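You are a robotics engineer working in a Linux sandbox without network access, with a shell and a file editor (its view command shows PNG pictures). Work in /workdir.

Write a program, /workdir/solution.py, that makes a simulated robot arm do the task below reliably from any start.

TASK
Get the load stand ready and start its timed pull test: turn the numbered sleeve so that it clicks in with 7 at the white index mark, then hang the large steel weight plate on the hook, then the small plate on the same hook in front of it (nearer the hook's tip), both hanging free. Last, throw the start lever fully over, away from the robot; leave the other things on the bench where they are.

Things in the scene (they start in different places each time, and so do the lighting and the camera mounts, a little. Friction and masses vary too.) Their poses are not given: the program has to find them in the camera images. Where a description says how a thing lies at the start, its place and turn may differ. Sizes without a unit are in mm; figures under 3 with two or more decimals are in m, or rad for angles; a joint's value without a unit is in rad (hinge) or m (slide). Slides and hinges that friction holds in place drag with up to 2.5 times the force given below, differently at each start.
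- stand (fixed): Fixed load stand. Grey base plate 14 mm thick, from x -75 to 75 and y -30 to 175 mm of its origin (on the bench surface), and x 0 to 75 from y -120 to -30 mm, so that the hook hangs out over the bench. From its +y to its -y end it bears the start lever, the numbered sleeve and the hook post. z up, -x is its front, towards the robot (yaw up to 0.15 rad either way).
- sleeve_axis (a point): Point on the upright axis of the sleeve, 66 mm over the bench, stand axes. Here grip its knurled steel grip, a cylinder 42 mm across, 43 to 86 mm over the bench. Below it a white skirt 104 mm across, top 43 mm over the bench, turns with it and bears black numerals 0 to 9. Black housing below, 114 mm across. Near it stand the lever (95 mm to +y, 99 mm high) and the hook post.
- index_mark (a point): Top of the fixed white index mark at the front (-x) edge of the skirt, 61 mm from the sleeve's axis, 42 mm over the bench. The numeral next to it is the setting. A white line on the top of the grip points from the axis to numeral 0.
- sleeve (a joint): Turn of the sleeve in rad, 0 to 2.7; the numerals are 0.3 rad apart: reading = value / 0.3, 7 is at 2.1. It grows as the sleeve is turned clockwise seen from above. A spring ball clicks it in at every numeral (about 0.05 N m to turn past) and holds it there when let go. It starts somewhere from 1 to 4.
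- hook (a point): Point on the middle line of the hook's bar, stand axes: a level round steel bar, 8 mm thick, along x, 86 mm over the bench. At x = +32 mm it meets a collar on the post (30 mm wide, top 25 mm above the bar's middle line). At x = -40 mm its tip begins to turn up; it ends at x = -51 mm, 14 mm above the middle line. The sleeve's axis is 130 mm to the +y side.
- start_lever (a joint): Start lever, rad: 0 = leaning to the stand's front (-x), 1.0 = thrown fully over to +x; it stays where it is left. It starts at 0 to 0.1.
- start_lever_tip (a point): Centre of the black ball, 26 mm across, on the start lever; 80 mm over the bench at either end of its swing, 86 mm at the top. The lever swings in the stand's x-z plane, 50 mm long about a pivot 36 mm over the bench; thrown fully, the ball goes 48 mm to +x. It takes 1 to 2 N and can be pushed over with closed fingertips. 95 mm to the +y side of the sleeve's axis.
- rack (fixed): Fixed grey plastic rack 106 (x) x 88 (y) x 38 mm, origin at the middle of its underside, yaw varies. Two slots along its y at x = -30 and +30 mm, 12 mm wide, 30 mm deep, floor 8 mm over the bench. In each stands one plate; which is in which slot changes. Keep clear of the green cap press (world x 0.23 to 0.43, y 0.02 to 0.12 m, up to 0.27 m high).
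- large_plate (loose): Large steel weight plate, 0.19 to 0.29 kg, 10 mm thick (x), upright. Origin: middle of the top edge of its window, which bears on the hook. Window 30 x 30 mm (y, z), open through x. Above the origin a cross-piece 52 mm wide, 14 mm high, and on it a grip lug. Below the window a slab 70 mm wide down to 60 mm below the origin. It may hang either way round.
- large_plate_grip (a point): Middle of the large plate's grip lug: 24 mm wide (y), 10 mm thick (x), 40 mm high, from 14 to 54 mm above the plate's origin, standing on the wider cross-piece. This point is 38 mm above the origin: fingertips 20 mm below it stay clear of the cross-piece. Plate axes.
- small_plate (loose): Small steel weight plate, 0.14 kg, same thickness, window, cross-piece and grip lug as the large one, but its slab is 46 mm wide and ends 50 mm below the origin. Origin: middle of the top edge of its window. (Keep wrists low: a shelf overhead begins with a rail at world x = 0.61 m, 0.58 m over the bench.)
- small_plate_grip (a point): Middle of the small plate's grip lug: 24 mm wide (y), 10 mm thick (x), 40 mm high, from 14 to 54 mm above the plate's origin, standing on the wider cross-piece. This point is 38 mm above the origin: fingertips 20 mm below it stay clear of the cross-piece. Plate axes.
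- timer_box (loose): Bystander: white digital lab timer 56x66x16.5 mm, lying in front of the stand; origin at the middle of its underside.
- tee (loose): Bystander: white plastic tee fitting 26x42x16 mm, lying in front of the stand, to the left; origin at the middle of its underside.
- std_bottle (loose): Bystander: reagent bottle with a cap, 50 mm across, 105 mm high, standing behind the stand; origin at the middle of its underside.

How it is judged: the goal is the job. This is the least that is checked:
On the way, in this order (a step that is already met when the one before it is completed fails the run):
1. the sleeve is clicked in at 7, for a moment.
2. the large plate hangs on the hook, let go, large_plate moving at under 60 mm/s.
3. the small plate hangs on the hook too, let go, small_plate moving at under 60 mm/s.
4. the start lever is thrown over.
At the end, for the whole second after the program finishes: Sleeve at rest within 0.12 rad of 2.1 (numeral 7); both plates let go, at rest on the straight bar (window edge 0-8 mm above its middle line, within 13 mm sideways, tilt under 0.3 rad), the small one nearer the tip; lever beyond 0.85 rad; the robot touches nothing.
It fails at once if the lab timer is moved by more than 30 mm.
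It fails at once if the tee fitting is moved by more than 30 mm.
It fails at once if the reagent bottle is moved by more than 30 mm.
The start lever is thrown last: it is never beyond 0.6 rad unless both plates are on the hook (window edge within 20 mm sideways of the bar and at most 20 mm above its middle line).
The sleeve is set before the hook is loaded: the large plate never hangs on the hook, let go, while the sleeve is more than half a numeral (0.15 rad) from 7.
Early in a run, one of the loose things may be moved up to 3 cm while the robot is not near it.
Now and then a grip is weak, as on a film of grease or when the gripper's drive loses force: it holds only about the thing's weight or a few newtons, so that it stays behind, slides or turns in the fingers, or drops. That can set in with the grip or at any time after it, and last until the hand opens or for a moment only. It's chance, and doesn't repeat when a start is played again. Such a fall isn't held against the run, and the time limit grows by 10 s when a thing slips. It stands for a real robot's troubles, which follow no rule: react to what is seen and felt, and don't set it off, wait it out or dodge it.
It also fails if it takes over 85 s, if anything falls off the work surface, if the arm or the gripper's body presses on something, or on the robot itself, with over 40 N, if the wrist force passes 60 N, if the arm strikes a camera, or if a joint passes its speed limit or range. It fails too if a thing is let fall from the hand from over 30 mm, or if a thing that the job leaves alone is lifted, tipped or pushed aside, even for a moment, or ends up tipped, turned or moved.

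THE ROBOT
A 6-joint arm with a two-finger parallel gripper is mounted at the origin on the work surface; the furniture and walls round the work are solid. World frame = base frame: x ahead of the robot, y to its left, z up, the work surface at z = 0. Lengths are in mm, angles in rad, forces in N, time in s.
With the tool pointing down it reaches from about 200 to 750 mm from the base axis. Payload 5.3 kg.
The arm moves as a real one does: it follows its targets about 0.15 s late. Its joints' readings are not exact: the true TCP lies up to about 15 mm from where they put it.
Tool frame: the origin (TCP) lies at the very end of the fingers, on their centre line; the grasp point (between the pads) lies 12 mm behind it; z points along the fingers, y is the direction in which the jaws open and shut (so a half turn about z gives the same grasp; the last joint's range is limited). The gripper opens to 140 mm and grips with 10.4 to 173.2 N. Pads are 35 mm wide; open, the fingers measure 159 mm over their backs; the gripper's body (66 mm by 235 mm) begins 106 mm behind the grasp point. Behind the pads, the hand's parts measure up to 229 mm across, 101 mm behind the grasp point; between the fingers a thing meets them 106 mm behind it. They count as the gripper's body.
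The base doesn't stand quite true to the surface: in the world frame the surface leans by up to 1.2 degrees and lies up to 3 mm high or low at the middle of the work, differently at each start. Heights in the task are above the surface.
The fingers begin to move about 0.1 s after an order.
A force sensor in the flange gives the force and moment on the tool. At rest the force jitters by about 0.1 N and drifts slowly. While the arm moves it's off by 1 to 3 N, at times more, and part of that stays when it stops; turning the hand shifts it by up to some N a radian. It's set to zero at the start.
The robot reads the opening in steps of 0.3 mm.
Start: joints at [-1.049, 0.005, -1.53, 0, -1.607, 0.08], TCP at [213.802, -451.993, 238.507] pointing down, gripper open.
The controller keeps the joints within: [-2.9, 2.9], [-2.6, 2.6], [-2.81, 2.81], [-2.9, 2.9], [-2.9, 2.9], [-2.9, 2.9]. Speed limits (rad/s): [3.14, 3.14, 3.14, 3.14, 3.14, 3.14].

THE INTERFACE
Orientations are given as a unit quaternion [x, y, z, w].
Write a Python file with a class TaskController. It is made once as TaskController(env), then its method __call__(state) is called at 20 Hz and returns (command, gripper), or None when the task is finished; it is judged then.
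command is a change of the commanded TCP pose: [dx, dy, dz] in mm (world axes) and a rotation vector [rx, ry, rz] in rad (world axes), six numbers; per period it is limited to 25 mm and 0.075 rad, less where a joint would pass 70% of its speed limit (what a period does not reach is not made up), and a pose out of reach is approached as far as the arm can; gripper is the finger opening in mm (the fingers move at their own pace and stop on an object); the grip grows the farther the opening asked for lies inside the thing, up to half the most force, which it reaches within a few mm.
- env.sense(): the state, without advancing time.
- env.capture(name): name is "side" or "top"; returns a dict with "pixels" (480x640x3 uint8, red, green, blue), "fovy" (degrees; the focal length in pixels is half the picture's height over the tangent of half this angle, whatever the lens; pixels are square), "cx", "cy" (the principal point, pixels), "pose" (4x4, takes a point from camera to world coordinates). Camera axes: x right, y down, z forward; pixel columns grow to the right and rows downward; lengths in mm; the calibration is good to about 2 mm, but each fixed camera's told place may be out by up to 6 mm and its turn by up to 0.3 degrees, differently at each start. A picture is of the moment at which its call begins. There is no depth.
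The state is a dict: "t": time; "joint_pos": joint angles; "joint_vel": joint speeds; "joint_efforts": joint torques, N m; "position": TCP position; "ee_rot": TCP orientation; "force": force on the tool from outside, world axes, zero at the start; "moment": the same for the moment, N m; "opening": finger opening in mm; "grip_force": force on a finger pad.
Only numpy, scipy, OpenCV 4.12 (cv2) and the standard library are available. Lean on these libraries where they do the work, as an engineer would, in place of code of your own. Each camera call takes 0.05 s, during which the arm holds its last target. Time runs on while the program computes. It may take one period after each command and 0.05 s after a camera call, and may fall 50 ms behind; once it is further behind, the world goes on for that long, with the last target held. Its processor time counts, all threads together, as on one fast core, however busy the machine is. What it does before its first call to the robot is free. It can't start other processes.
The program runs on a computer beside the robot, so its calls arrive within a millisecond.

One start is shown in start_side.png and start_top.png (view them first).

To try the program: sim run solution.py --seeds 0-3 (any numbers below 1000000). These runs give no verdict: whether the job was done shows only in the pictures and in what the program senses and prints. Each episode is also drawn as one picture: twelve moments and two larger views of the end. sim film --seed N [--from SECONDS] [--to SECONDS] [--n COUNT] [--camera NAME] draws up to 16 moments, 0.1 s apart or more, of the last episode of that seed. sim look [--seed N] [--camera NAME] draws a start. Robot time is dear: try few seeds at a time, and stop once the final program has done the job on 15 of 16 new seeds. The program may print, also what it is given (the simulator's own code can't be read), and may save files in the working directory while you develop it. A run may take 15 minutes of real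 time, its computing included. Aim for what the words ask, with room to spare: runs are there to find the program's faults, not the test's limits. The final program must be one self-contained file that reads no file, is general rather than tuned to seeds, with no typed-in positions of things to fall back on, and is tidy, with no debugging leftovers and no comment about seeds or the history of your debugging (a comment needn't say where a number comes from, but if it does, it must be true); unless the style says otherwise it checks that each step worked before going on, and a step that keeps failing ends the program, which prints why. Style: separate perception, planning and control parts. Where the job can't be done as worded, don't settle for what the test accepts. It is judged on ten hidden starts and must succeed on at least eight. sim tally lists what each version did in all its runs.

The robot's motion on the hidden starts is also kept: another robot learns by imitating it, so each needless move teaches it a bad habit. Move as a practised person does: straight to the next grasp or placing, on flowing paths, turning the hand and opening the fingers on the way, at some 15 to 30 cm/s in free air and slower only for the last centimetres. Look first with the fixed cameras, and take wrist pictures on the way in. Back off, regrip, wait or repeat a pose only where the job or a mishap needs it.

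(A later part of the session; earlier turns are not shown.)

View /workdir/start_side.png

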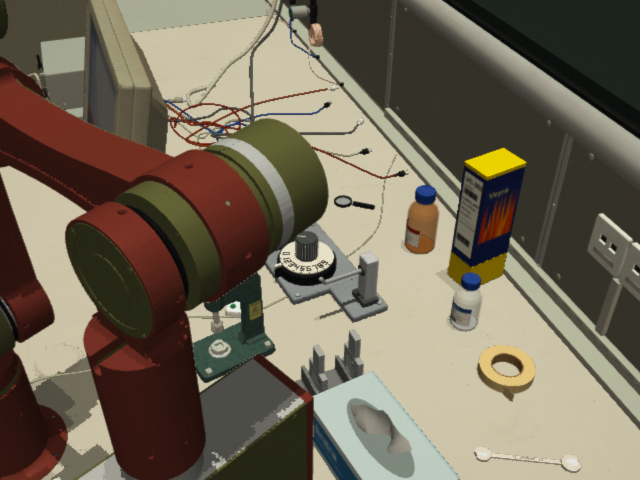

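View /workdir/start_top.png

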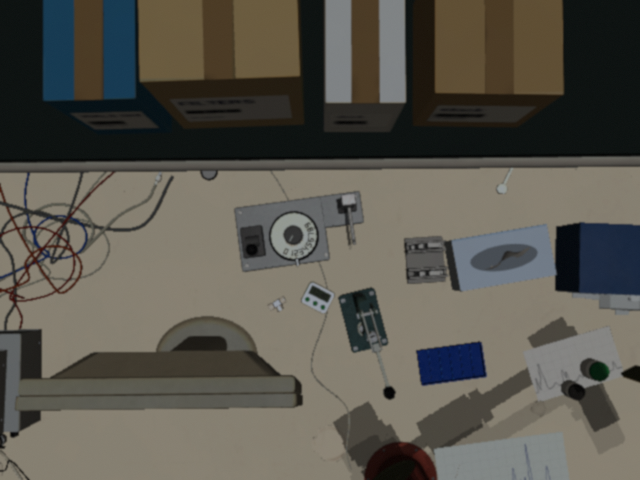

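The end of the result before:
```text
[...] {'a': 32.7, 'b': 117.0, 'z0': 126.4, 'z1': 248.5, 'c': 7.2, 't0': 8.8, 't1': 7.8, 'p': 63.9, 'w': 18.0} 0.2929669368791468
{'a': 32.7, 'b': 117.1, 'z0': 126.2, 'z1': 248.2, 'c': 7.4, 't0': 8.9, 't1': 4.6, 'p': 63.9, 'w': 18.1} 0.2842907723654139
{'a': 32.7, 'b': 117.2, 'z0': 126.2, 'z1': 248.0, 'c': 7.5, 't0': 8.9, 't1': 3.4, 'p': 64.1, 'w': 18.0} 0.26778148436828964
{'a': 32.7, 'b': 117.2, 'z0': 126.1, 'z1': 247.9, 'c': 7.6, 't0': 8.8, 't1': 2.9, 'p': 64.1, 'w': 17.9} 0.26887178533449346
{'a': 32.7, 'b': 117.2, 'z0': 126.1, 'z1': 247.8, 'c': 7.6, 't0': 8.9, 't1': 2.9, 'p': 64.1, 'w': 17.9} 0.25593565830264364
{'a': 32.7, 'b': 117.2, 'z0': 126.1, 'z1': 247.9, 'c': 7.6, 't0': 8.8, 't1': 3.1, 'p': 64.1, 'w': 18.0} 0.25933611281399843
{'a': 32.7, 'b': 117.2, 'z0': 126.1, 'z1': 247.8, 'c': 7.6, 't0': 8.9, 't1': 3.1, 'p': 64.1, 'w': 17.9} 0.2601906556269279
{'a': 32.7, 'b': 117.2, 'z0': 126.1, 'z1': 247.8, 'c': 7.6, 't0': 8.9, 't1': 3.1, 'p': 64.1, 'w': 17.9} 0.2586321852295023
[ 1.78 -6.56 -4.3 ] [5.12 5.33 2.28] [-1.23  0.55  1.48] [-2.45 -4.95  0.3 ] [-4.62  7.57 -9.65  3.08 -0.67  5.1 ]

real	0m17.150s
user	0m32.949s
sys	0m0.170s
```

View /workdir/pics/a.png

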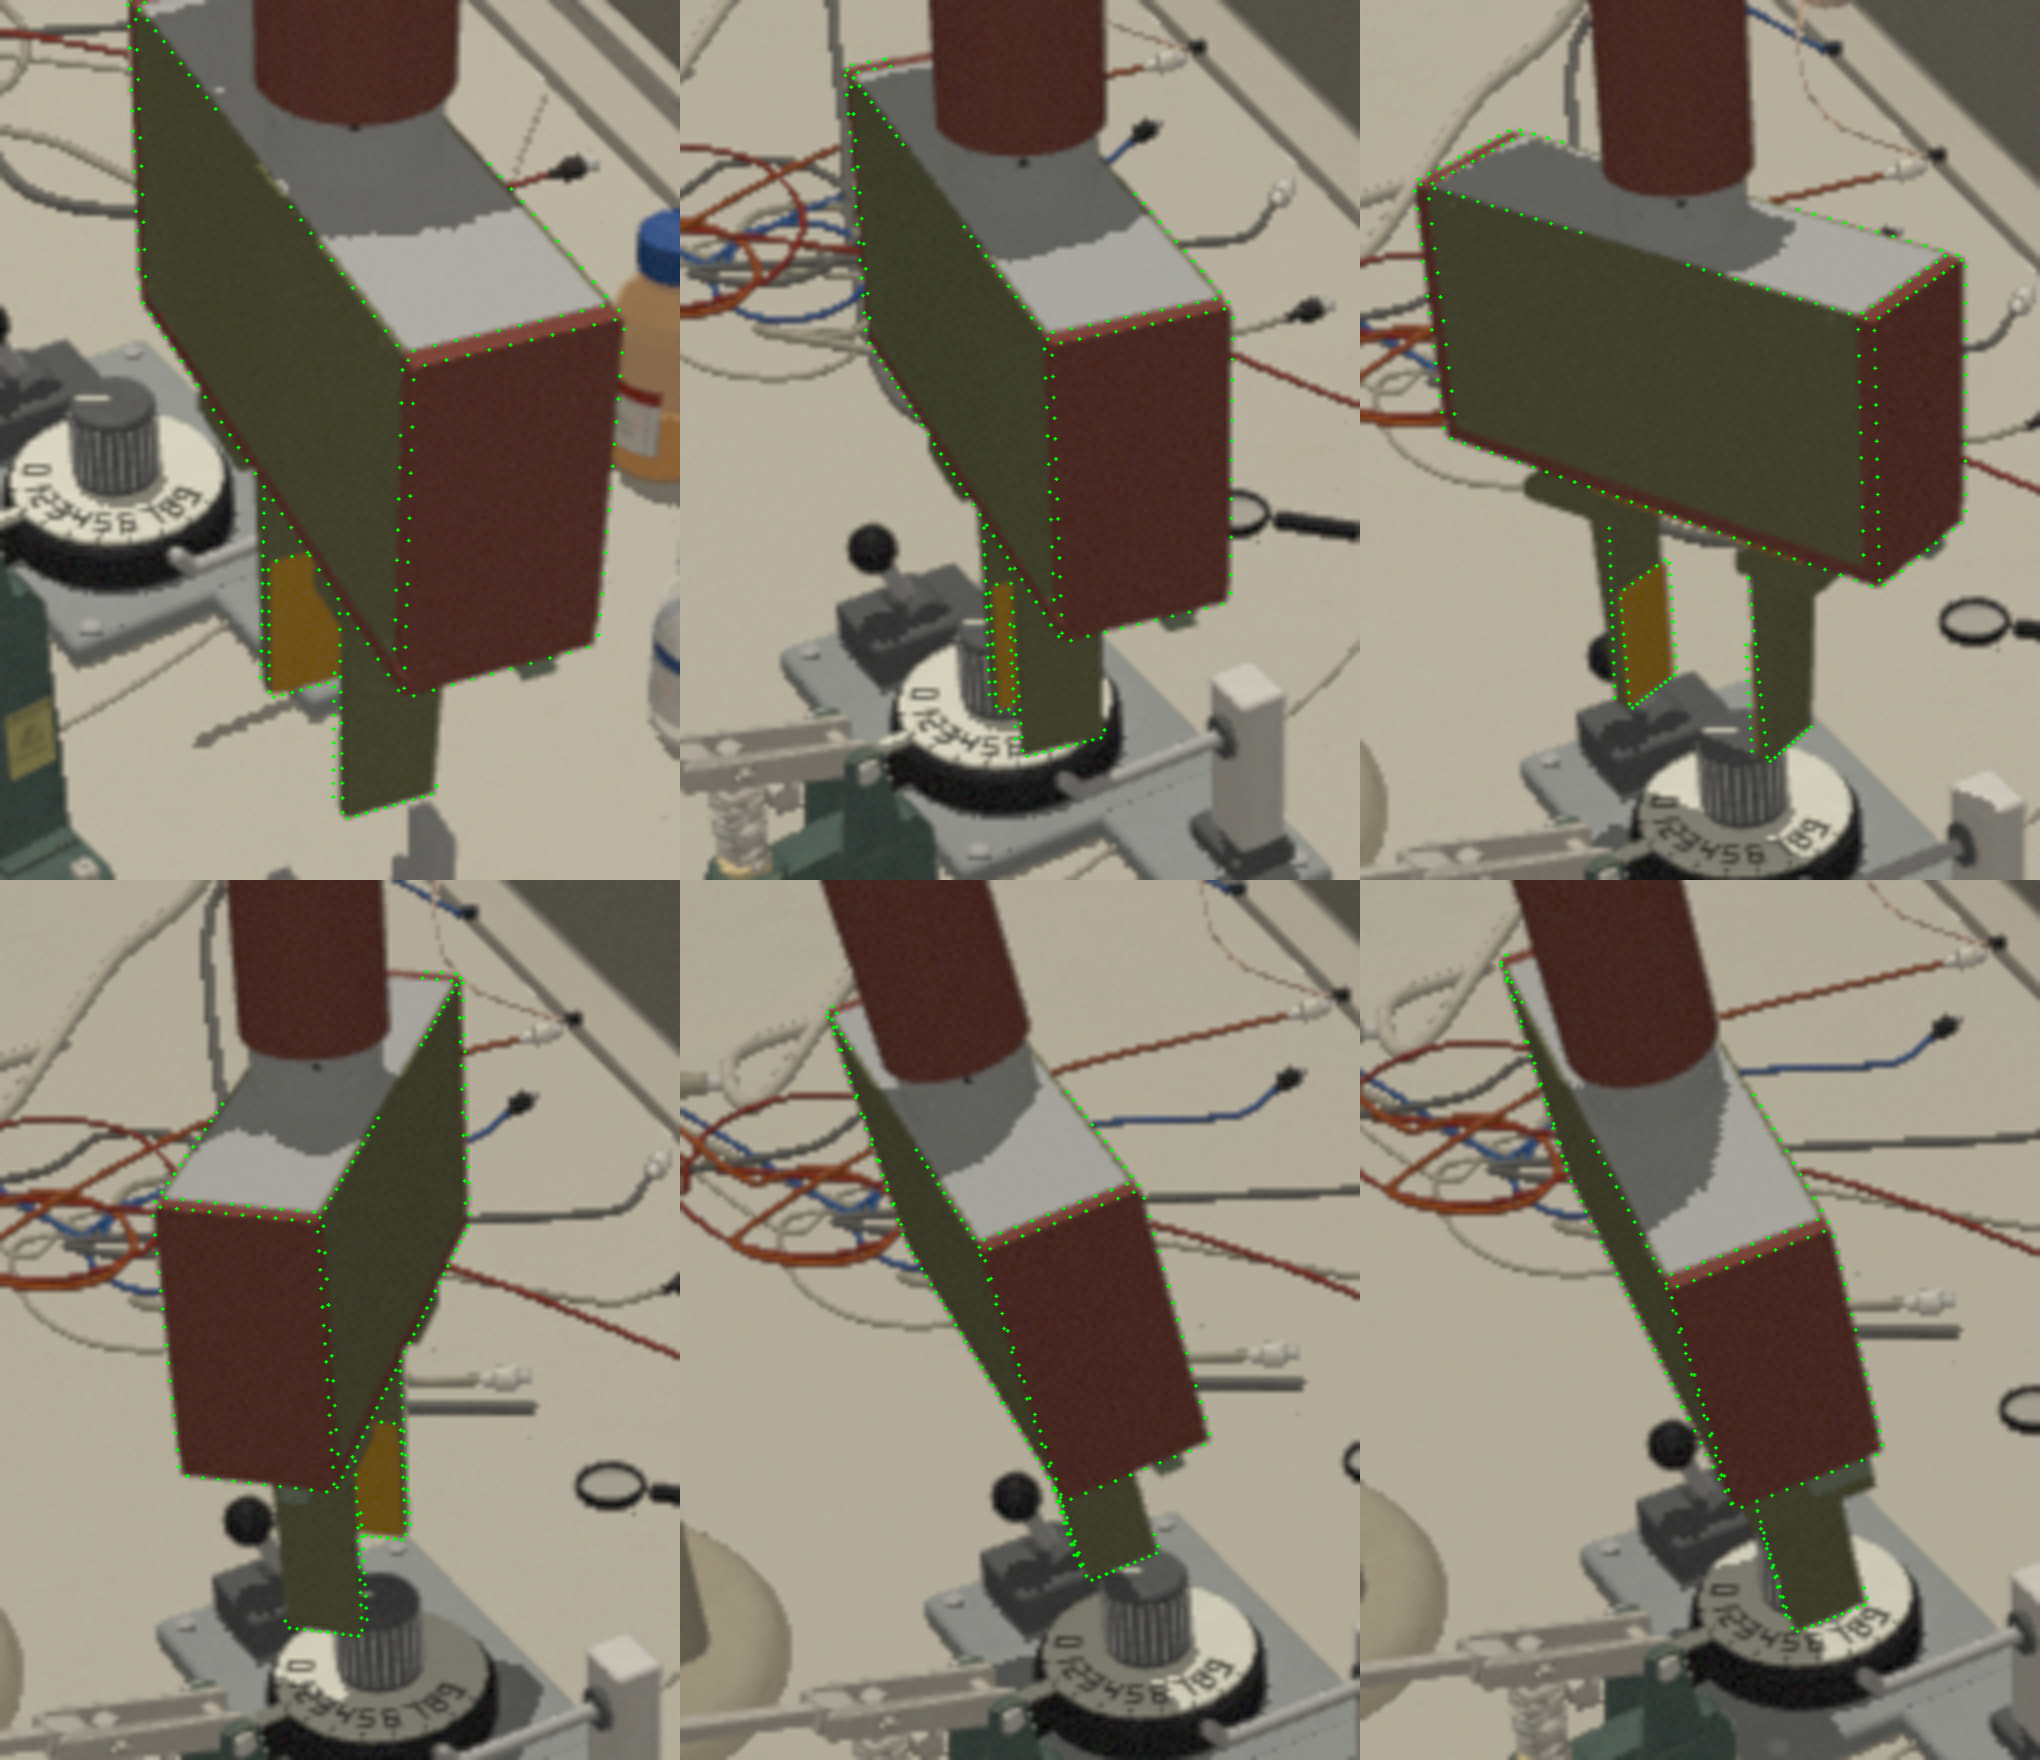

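```bash
cd /workdir; python3 - <<'E'
s=open('vis.py').read()
s=s[:s.index('EDGE_NOISE=1.0')]
s=s.replace('''    def edge_maps(self''','''    def point_slopes(self, T, point):
        """Pixel shift of one point per small motion of T."""
        p = apply(T, point)
        pull = np.c_[np.eye(2) * self.focal, self.centre - self.project(p)] / p[2] @ T[:3, :3]
        return np.c_[pull, np.cross(point, pull)]

    def contains(self, uv):
        return ((uv > 4) & (uv < np.array(self.pixels.shape[1::-1]) - 5)).all(-1)

    def edge_maps(self''').replace('picture.edge_slopes','picture.point_slopes')
a=s.index('class Shape:');b=s.index('    def placed(self, T):\n        return [solid')
s=s[:a]+'''class Shape:
    """A rigid thing made of solids, with sample points on its outer edges and on further lines."""

    def __init__(self, solids, spacing, lines=(), plain=()):
        self.solids, self.spacing = list(solids) + list(plain), spacing
        points, along = [], []
        for solid in solids:
            p, d = solid.edges(spacing)
            free = np.ones(len(p), bool)
            for other in solids:
                if other is not solid:
                    free &= other.distance(p) > 0.3
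            points.append(p[free])
            along.append(d[free])
        for start, end in np.array(lines, float):
            count = int(np.linalg.norm(end - start) / spacing * 1.5)
            points.append(start + (np.arange(count)[:, None] + 0.5) / count * (end - start))
            along.append(np.tile(unit(end - start), (count, 1)))
        self.points, self.along = np.vstack(points), np.vstack(along)

'''+s[b:]
a=s.index('def hand_shape');b=s.index('def plate_shape')
s=s[:a]+'''def hand_shape(opening):
    """The gripper's body, the seams of its end caps, and its tapering fingers with their pads."""
    lines, fingers = [], []
    for side in (-1, 1):
        pad, back, root, seam = side * (opening / 2 + np.array([0, 9, 14, 109.6 - opening / 2]))
        fingers.append(box((-17.7, 17.7), (pad, back), (-118, 0)))
        lines += [((-17.7, y, z), (17.7, y, z)) for y, z in ((pad, 0), (back, 0), (pad, -64))]
        lines.append(((-32.7, seam, -247.8), (32.7, seam, -247.8)))
        for x in (-17.7, 17.7):
            lines += [((x, pad, 0), (x, pad, -64)), ((x, back, 0), (x, root, -100))]
    return Shape([box((-32.7, 32.7), (-117.2, 117.2), (-247.8, -126.1))], 6.0, lines, fingers)


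'''+s[b:]
s=s.replace("box((-45, 25), (115, 165), (14, 36))])","box((-45, 25), (115, 165), (14, 36))], spacing=4.0)")
s=s.replace("rod((0, -75, 0), (0, 95, 0), 48)","rod((0, -75, 0), (0, 95, 0), 45)").replace("rod((0, 0, 0), (0, 0, 195), 42)","rod((0, 0, 0), (0, 0, 180), 38)")
s+='''
EDGE_NOISE = 1.0
SHELF = box((610, 1000), (-900, 1200), (580, 615))
WORK_MIDDLE = np.array([550.0, 100.0, 0.0])
PICTURE_NOISE = np.diag([0.4, 0.4, 0.4, 0.002, 0.002, 0.002]) ** 2


class Scene:
    """Kalman filter over all that is uncertain: camera mounts, joint offsets, the bench's lean and
    the poses of the things.  Each outline matched in a picture is one measurement."""

    SPREADS = {"top": [3.5] * 3 + [0.003] * 3, "side": [3.5] * 3 + [0.003] * 3, "joints": [0.007] * 6,
               "bench": [2, 0.012, 0.012], "stand": [0] * 6, "rack": [0] * 6, "large": [0] * 6, "small": [0] * 6}
    SHAPES = {"stand": STAND, "rack": RACK, **PLATES}

    def __init__(self):
        ends = np.cumsum([len(s) for s in self.SPREADS.values()])
        self.part = {name: slice(end - len(s), end) for (name, s), end in zip(self.SPREADS.items(), ends)}
        self.x = np.zeros(ends[-1])
        self.cov = np.diag(np.concatenate(list(self.SPREADS.values())) ** 2)
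        self.mounts = {}

    def copy(self):
        other = Scene()
        other.x, other.cov, other.mounts = self.x.copy(), self.cov.copy(), dict(self.mounts)
        return other

    def put(self, name, parent, T, spread):
        """Start a thing afresh at T in its parent's axes, with these spreads in its own axes."""
        part = self.part[name]
        self.mounts[name] = parent, T
        self.x[part] = self.cov[part] = self.cov[:, part] = 0
        self.cov[part, part] = np.diag(np.square(spread))

    def frame(self, name, joints=None, x=None):
        """Pose of a thing in the world."""
        x = self.x if x is None else x
        if name == "hand":
            return arm_frames(joints + x[self.part["joints"]])[-1]
        if name == "bench":
            height, roll, pitch = x[self.part["bench"]]
            return pose(WORK_MIDDLE + height * UP, (roll, pitch, 0)) @ pose(-WORK_MIDDLE)
        parent, T = self.mounts[name]
        return self.frame(parent, joints, x) @ T @ moved(x[self.part[name]])

    def on_bench(self, name, joints=None):
        return inverse(self.frame("bench")) @ self.frame(name, joints)

    def camera(self, picture, x=None):
        x = self.x if x is None else x
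        return picture.told_pose @ moved(x[self.part[picture.name]])

    def seen_pose(self, name, picture, x=None):
        """Pose of a thing in a picture's camera axes."""
        return inverse(self.camera(picture, x)) @ self.frame(name, picture.state["joint_pos"], x)

    def shape(self, name, state):
        return hand_shape(state["opening"]) if name == "hand" else self.SHAPES[name]

    def screens(self, name, state):
        """All known solids, other than the thing's own, that may hide it."""
        joints = state["joint_pos"]
        solids = arm_solids(joints + self.x[self.part["joints"]]) + [SHELF.placed(self.frame("bench"))]
        for other in ["hand", *self.mounts]:
            if other != name:
                solids += self.shape(other, state).placed(self.frame(other, joints))
        return solids

    def slopes(self, function):
        """Small motion of a pose, in its own axes, per change of each unknown."""
        back = inverse(function(self.x))
        slopes = np.zeros((6, len(self.x)))
        for i in np.flatnonzero(np.diag(self.cov)):
            x = self.x.copy()
            x[i] += 1e-5
            D = back @ function(x)
            slopes[:, i] = np.array([*D[:3, 3], D[2, 1], D[0, 2], D[1, 0]]) / 1e-5
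        return slopes

    def observe(self, name, picture, least=0.3):
        """Match a thing's outline in a picture and, if enough of it is found, learn from that.
        Returns the share of the visible outline found, or None if too little of it is in view."""
        T, camera = self.seen_pose(name, picture), self.camera(picture)
        points, along = self.shape(name, picture.state).outline(
            camera @ T, camera[:3, 3], self.screens(name, picture.state))
        uv = picture.project(apply(T, points))
        length = np.linalg.norm(picture.project(apply(T, points + along)) - uv, axis=1)
        usable = picture.contains(uv) & (length > 0.35 * picture.focal / T[2, 3])
        if usable.sum() < 30:
            return None
        slopes = self.slopes(lambda x: self.seen_pose(name, picture, x))
        spread = slopes @ self.cov @ slopes.T + PICTURE_NOISE
        fit = fit_outline(picture, T, points[usable], along[usable], spread)
        self.last=(apply(T@moved(fit.offset),points[usable]),fit)
        if fit.quality >= least:
            gain = self.cov @ slopes.T
            self.x = self.x + gain @ np.linalg.solve(spread, fit.offset)
            self.cov = self.cov - gain @ np.linalg.solve(np.eye(6) + fit.information @ spread, fit.information) @ gain.T
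        return fit.quality


def best_places(scene, picture, shape, poses, reach, count):
    """Slide a thing's outline, in each of some poses (bench axes), over the picture by up to reach
    (mm); return the best distinct placings."""
    to_camera = inverse(scene.camera(picture)) @ scene.frame("bench")
    eye = inverse(to_camera)[:3, 3]
    outlines = []
    for T in poses:
        points, along = shape.outline(T, eye)
        keep = np.flatnonzero(np.abs(along @ T[2, :3]) < 0.9)
        keep = keep[::len(keep) // 150 + 1]
        outlines.append(picture.edge_lines(to_camera @ T, points[keep], along[keep])[:2])
    pixels_per_mm = picture.point_slopes(to_camera, poses[0][:3, 3])[:, :2]
    reach = np.ceil(np.abs(pixels_per_mm) @ reach).astype(int)
    corner, size = window(np.vstack([uv for uv, _ in outlines]), reach)
    maps = picture.edge_maps(corner, size)
    scores = np.array([shift_scores(maps, corner, uv, normal, reach) for uv, normal in outlines])
    best = scores.max(0)
    rows, columns = np.nonzero(best == cv2.dilate(best, np.ones((13, 13))))
    places = []
    for i in np.argsort(-best[rows, columns])[:count]:
        shift = np.linalg.solve(pixels_per_mm, (columns[i], rows[i]) - reach)
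        places.append(pose((*shift, 0)) @ poses[scores[:, rows[i], columns[i]].argmax()])
    return places


def locate(scene, name, picture, places, spread):
    """Try a thing at each of some places on the bench; return the best match and its scene."""
    trials = []
    for T in places:
        trial = scene.copy()
        trial.put(name, "bench", T, spread)
        trials.append((trial.observe(name, picture) or 0.0, trial))
    print(name,[round(t[0],2) for t in trials])
    return max(trials, key=lambda t: t[0])


def find_fixture(scene, name, picture, most_yaw):
    poses = [pose(WORK_MIDDLE, yaw * UP) for yaw in np.arange(-most_yaw, most_yaw + 0.01, 0.05)]
    places = best_places(scene, picture, Scene.SHAPES[name], poses, np.array([170, 320]), 3)
    return locate(scene, name, picture, places, [8, 8, 0, 0, 0, 0.04])
'''
open('vis.py','w').write(s)
E
cat > t3.py <<'E'
from ov import *
from vis import *
import time
np.set_printoptions(precision=2,suppress=True,linewidth=170)
O=[];O2=[];PO=[]
for k in range(12):
    d=load(k);t0=time.time()
    top=Picture('top',d['top'],d['st']);side=Picture('side',d['side'],d['st'])
    sc=Scene();q,sc=find_fixture(sc,'stand',top,.2);a=sc.last[0];q2,sc=find_fixture(sc,'rack',top,.6);b=sc.last[0]
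    t1=time.time()
    q3=sc.observe('stand',side);a2=sc.last[0];q4=sc.observe('rack',side);b2=sc.last[0]
    print(k,q3,q4,offset_of(sc.on_bench('stand'))[[0,1,5]],offset_of(sc.on_bench('rack'))[[0,1,5]],sc.x[18:21]*[1,1e3,1e3],'%.3f %.3f'%(t1-t0,time.time()-t1))
    I=dict(pose=np.eye(4))
    O.append(overlay({**d['top'],**I},[(a,(0,255,0)),(b,(255,0,0))],170,160,290,140,3))
    O2.append(overlay({**d['side'],**I},[(a2,(0,255,0)),(b2,(255,0,0))],250,200,190,210,3))
    T=sc.seen_pose('stand',top)
    r,an=np.meshgrid(np.arange(24,54,.5),np.arange(-1.6,2.8,.005),indexing='ij')
    P=SLEEVE_AT+np.stack([-r*np.cos(an),-r*np.sin(an),43+0*r],-1);PO.append(cv2.resize(top.sample(top.project(apply(T,P))),None,fx=2,fy=2))
save('a',grid(O,2));save('b',grid(O2,4));save('c',np.clip(np.vstack(PO)*1.3,0,255).astype(np.uint8))
E
python3 t3.py
```

View /workdir/pics/a.png

View /workdir/pics/b.png

View /workdir/pics/c.png

```text
stand [0.61, 0.15, 0.16]
rack [0.43, 0.0, 0.29]
0 0.4417160654510008 0.191553772416934 [539.21 244.16   0.14] [496.16 -63.77   0.04] [1.77 7.11 5.84] 0.145 0.022
stand [0.58, 0.14, 0.27]
rack [0.46, 0.13, 0.18]
1 0.4389744558418956 0.35707964012161053 [567.13 272.92   0.09] [553.34 -28.15  -0.2 ] [-0.14  2.96 18.22] 0.145 0.022
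stand [0.5, 0.14, 0.13]
rack [0.48, 0.22, 0.41]
2 0.48055471696629753 0.4447466358327876 [642.86 211.07   0.03] [635.32 -62.66  -0.34] [ 0.34 15.39  2.12] 0.136 0.024
stand [0.65, 0.2, 0.12]
rack [0.28, 0.27, 0.37]
3 0.4433612367762279 0.3497576591057889 [593.98 201.33   0.03] [528.68  -7.91   0.13] [ -0.5    3.36 -15.93] 0.134 0.021
stand [0.61, 0.11, 0.13]
rack [0.61, 0.27, 0.32]
4 0.49689365531285007 0.4038257164283101 [641.58 166.83  -0.12] [599.94 -42.36  -0.03] [-0.17 -0.82 13.78] 0.139 0.024
stand [0.64, 0.16, 0.23]
rack [0.33, 0.26, 0.23]
5 0.45369345688378315 0.13855183492094644 [511.74 336.36  -0.08] [510.88 -60.4    0.1 ] [-0.19  9.35  7.89] 0.138 0.021
stand [0.59, 0.54, 0.07]
rack [0.42, 0.14, 0.42]
6 0.5169999892800251 0.15814636204668306 [574.21 168.93   0.08] [507.19 -63.1   -0.25] [1.86 0.31 9.75] 0.142 0.022
stand [0.66, 0.15, 0.14]
rack [0.48, 0.22, 0.53]
7 0.4170607440824113 0.1487974499873358 [504.27 211.35   0.1 ] [527.77 -62.32  -0.18] [ 0.33 11.96 -5.51] 0.137 0.022
stand [0.65, 0.2, 0.3]
rack [0.45, 0.2, 0.2]
8 0.5331565277694679 0.3437225776765351 [575.18 199.01  -0.1 ] [517.02 -37.64  -0.14] [ 0.82 -4.34  4.44] 0.145 0.023
stand [0.5, 0.14, 0.17]
rack [0.44, 0.43, 0.17]
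9 0.44723559755437875 0.20124552929245654 [625.28 118.95   0.01] [521.67 -57.08  -0.16] [ 0.58 -5.96 19.19] 0.141 0.023
stand [0.58, 0.24, 0.2]
rack [0.4, 0.15, 0.27]
10 0.42603414626050834 0.39748878384665487 [653.02 173.75   0.02] [518.84  79.1   -0.3 ] [ 0.88  6.9  14.1 ] 0.133 0.024
stand [0.51, 0.26, 0.1]
rack [0.44, 0.14, 0.18]
11 0.41434118264743336 0.19976267878857498 [565.38 249.86  -0.09] [521.64 -60.88  -0.08] [-0.14 -8.07 -4.55] 0.137 0.020
```

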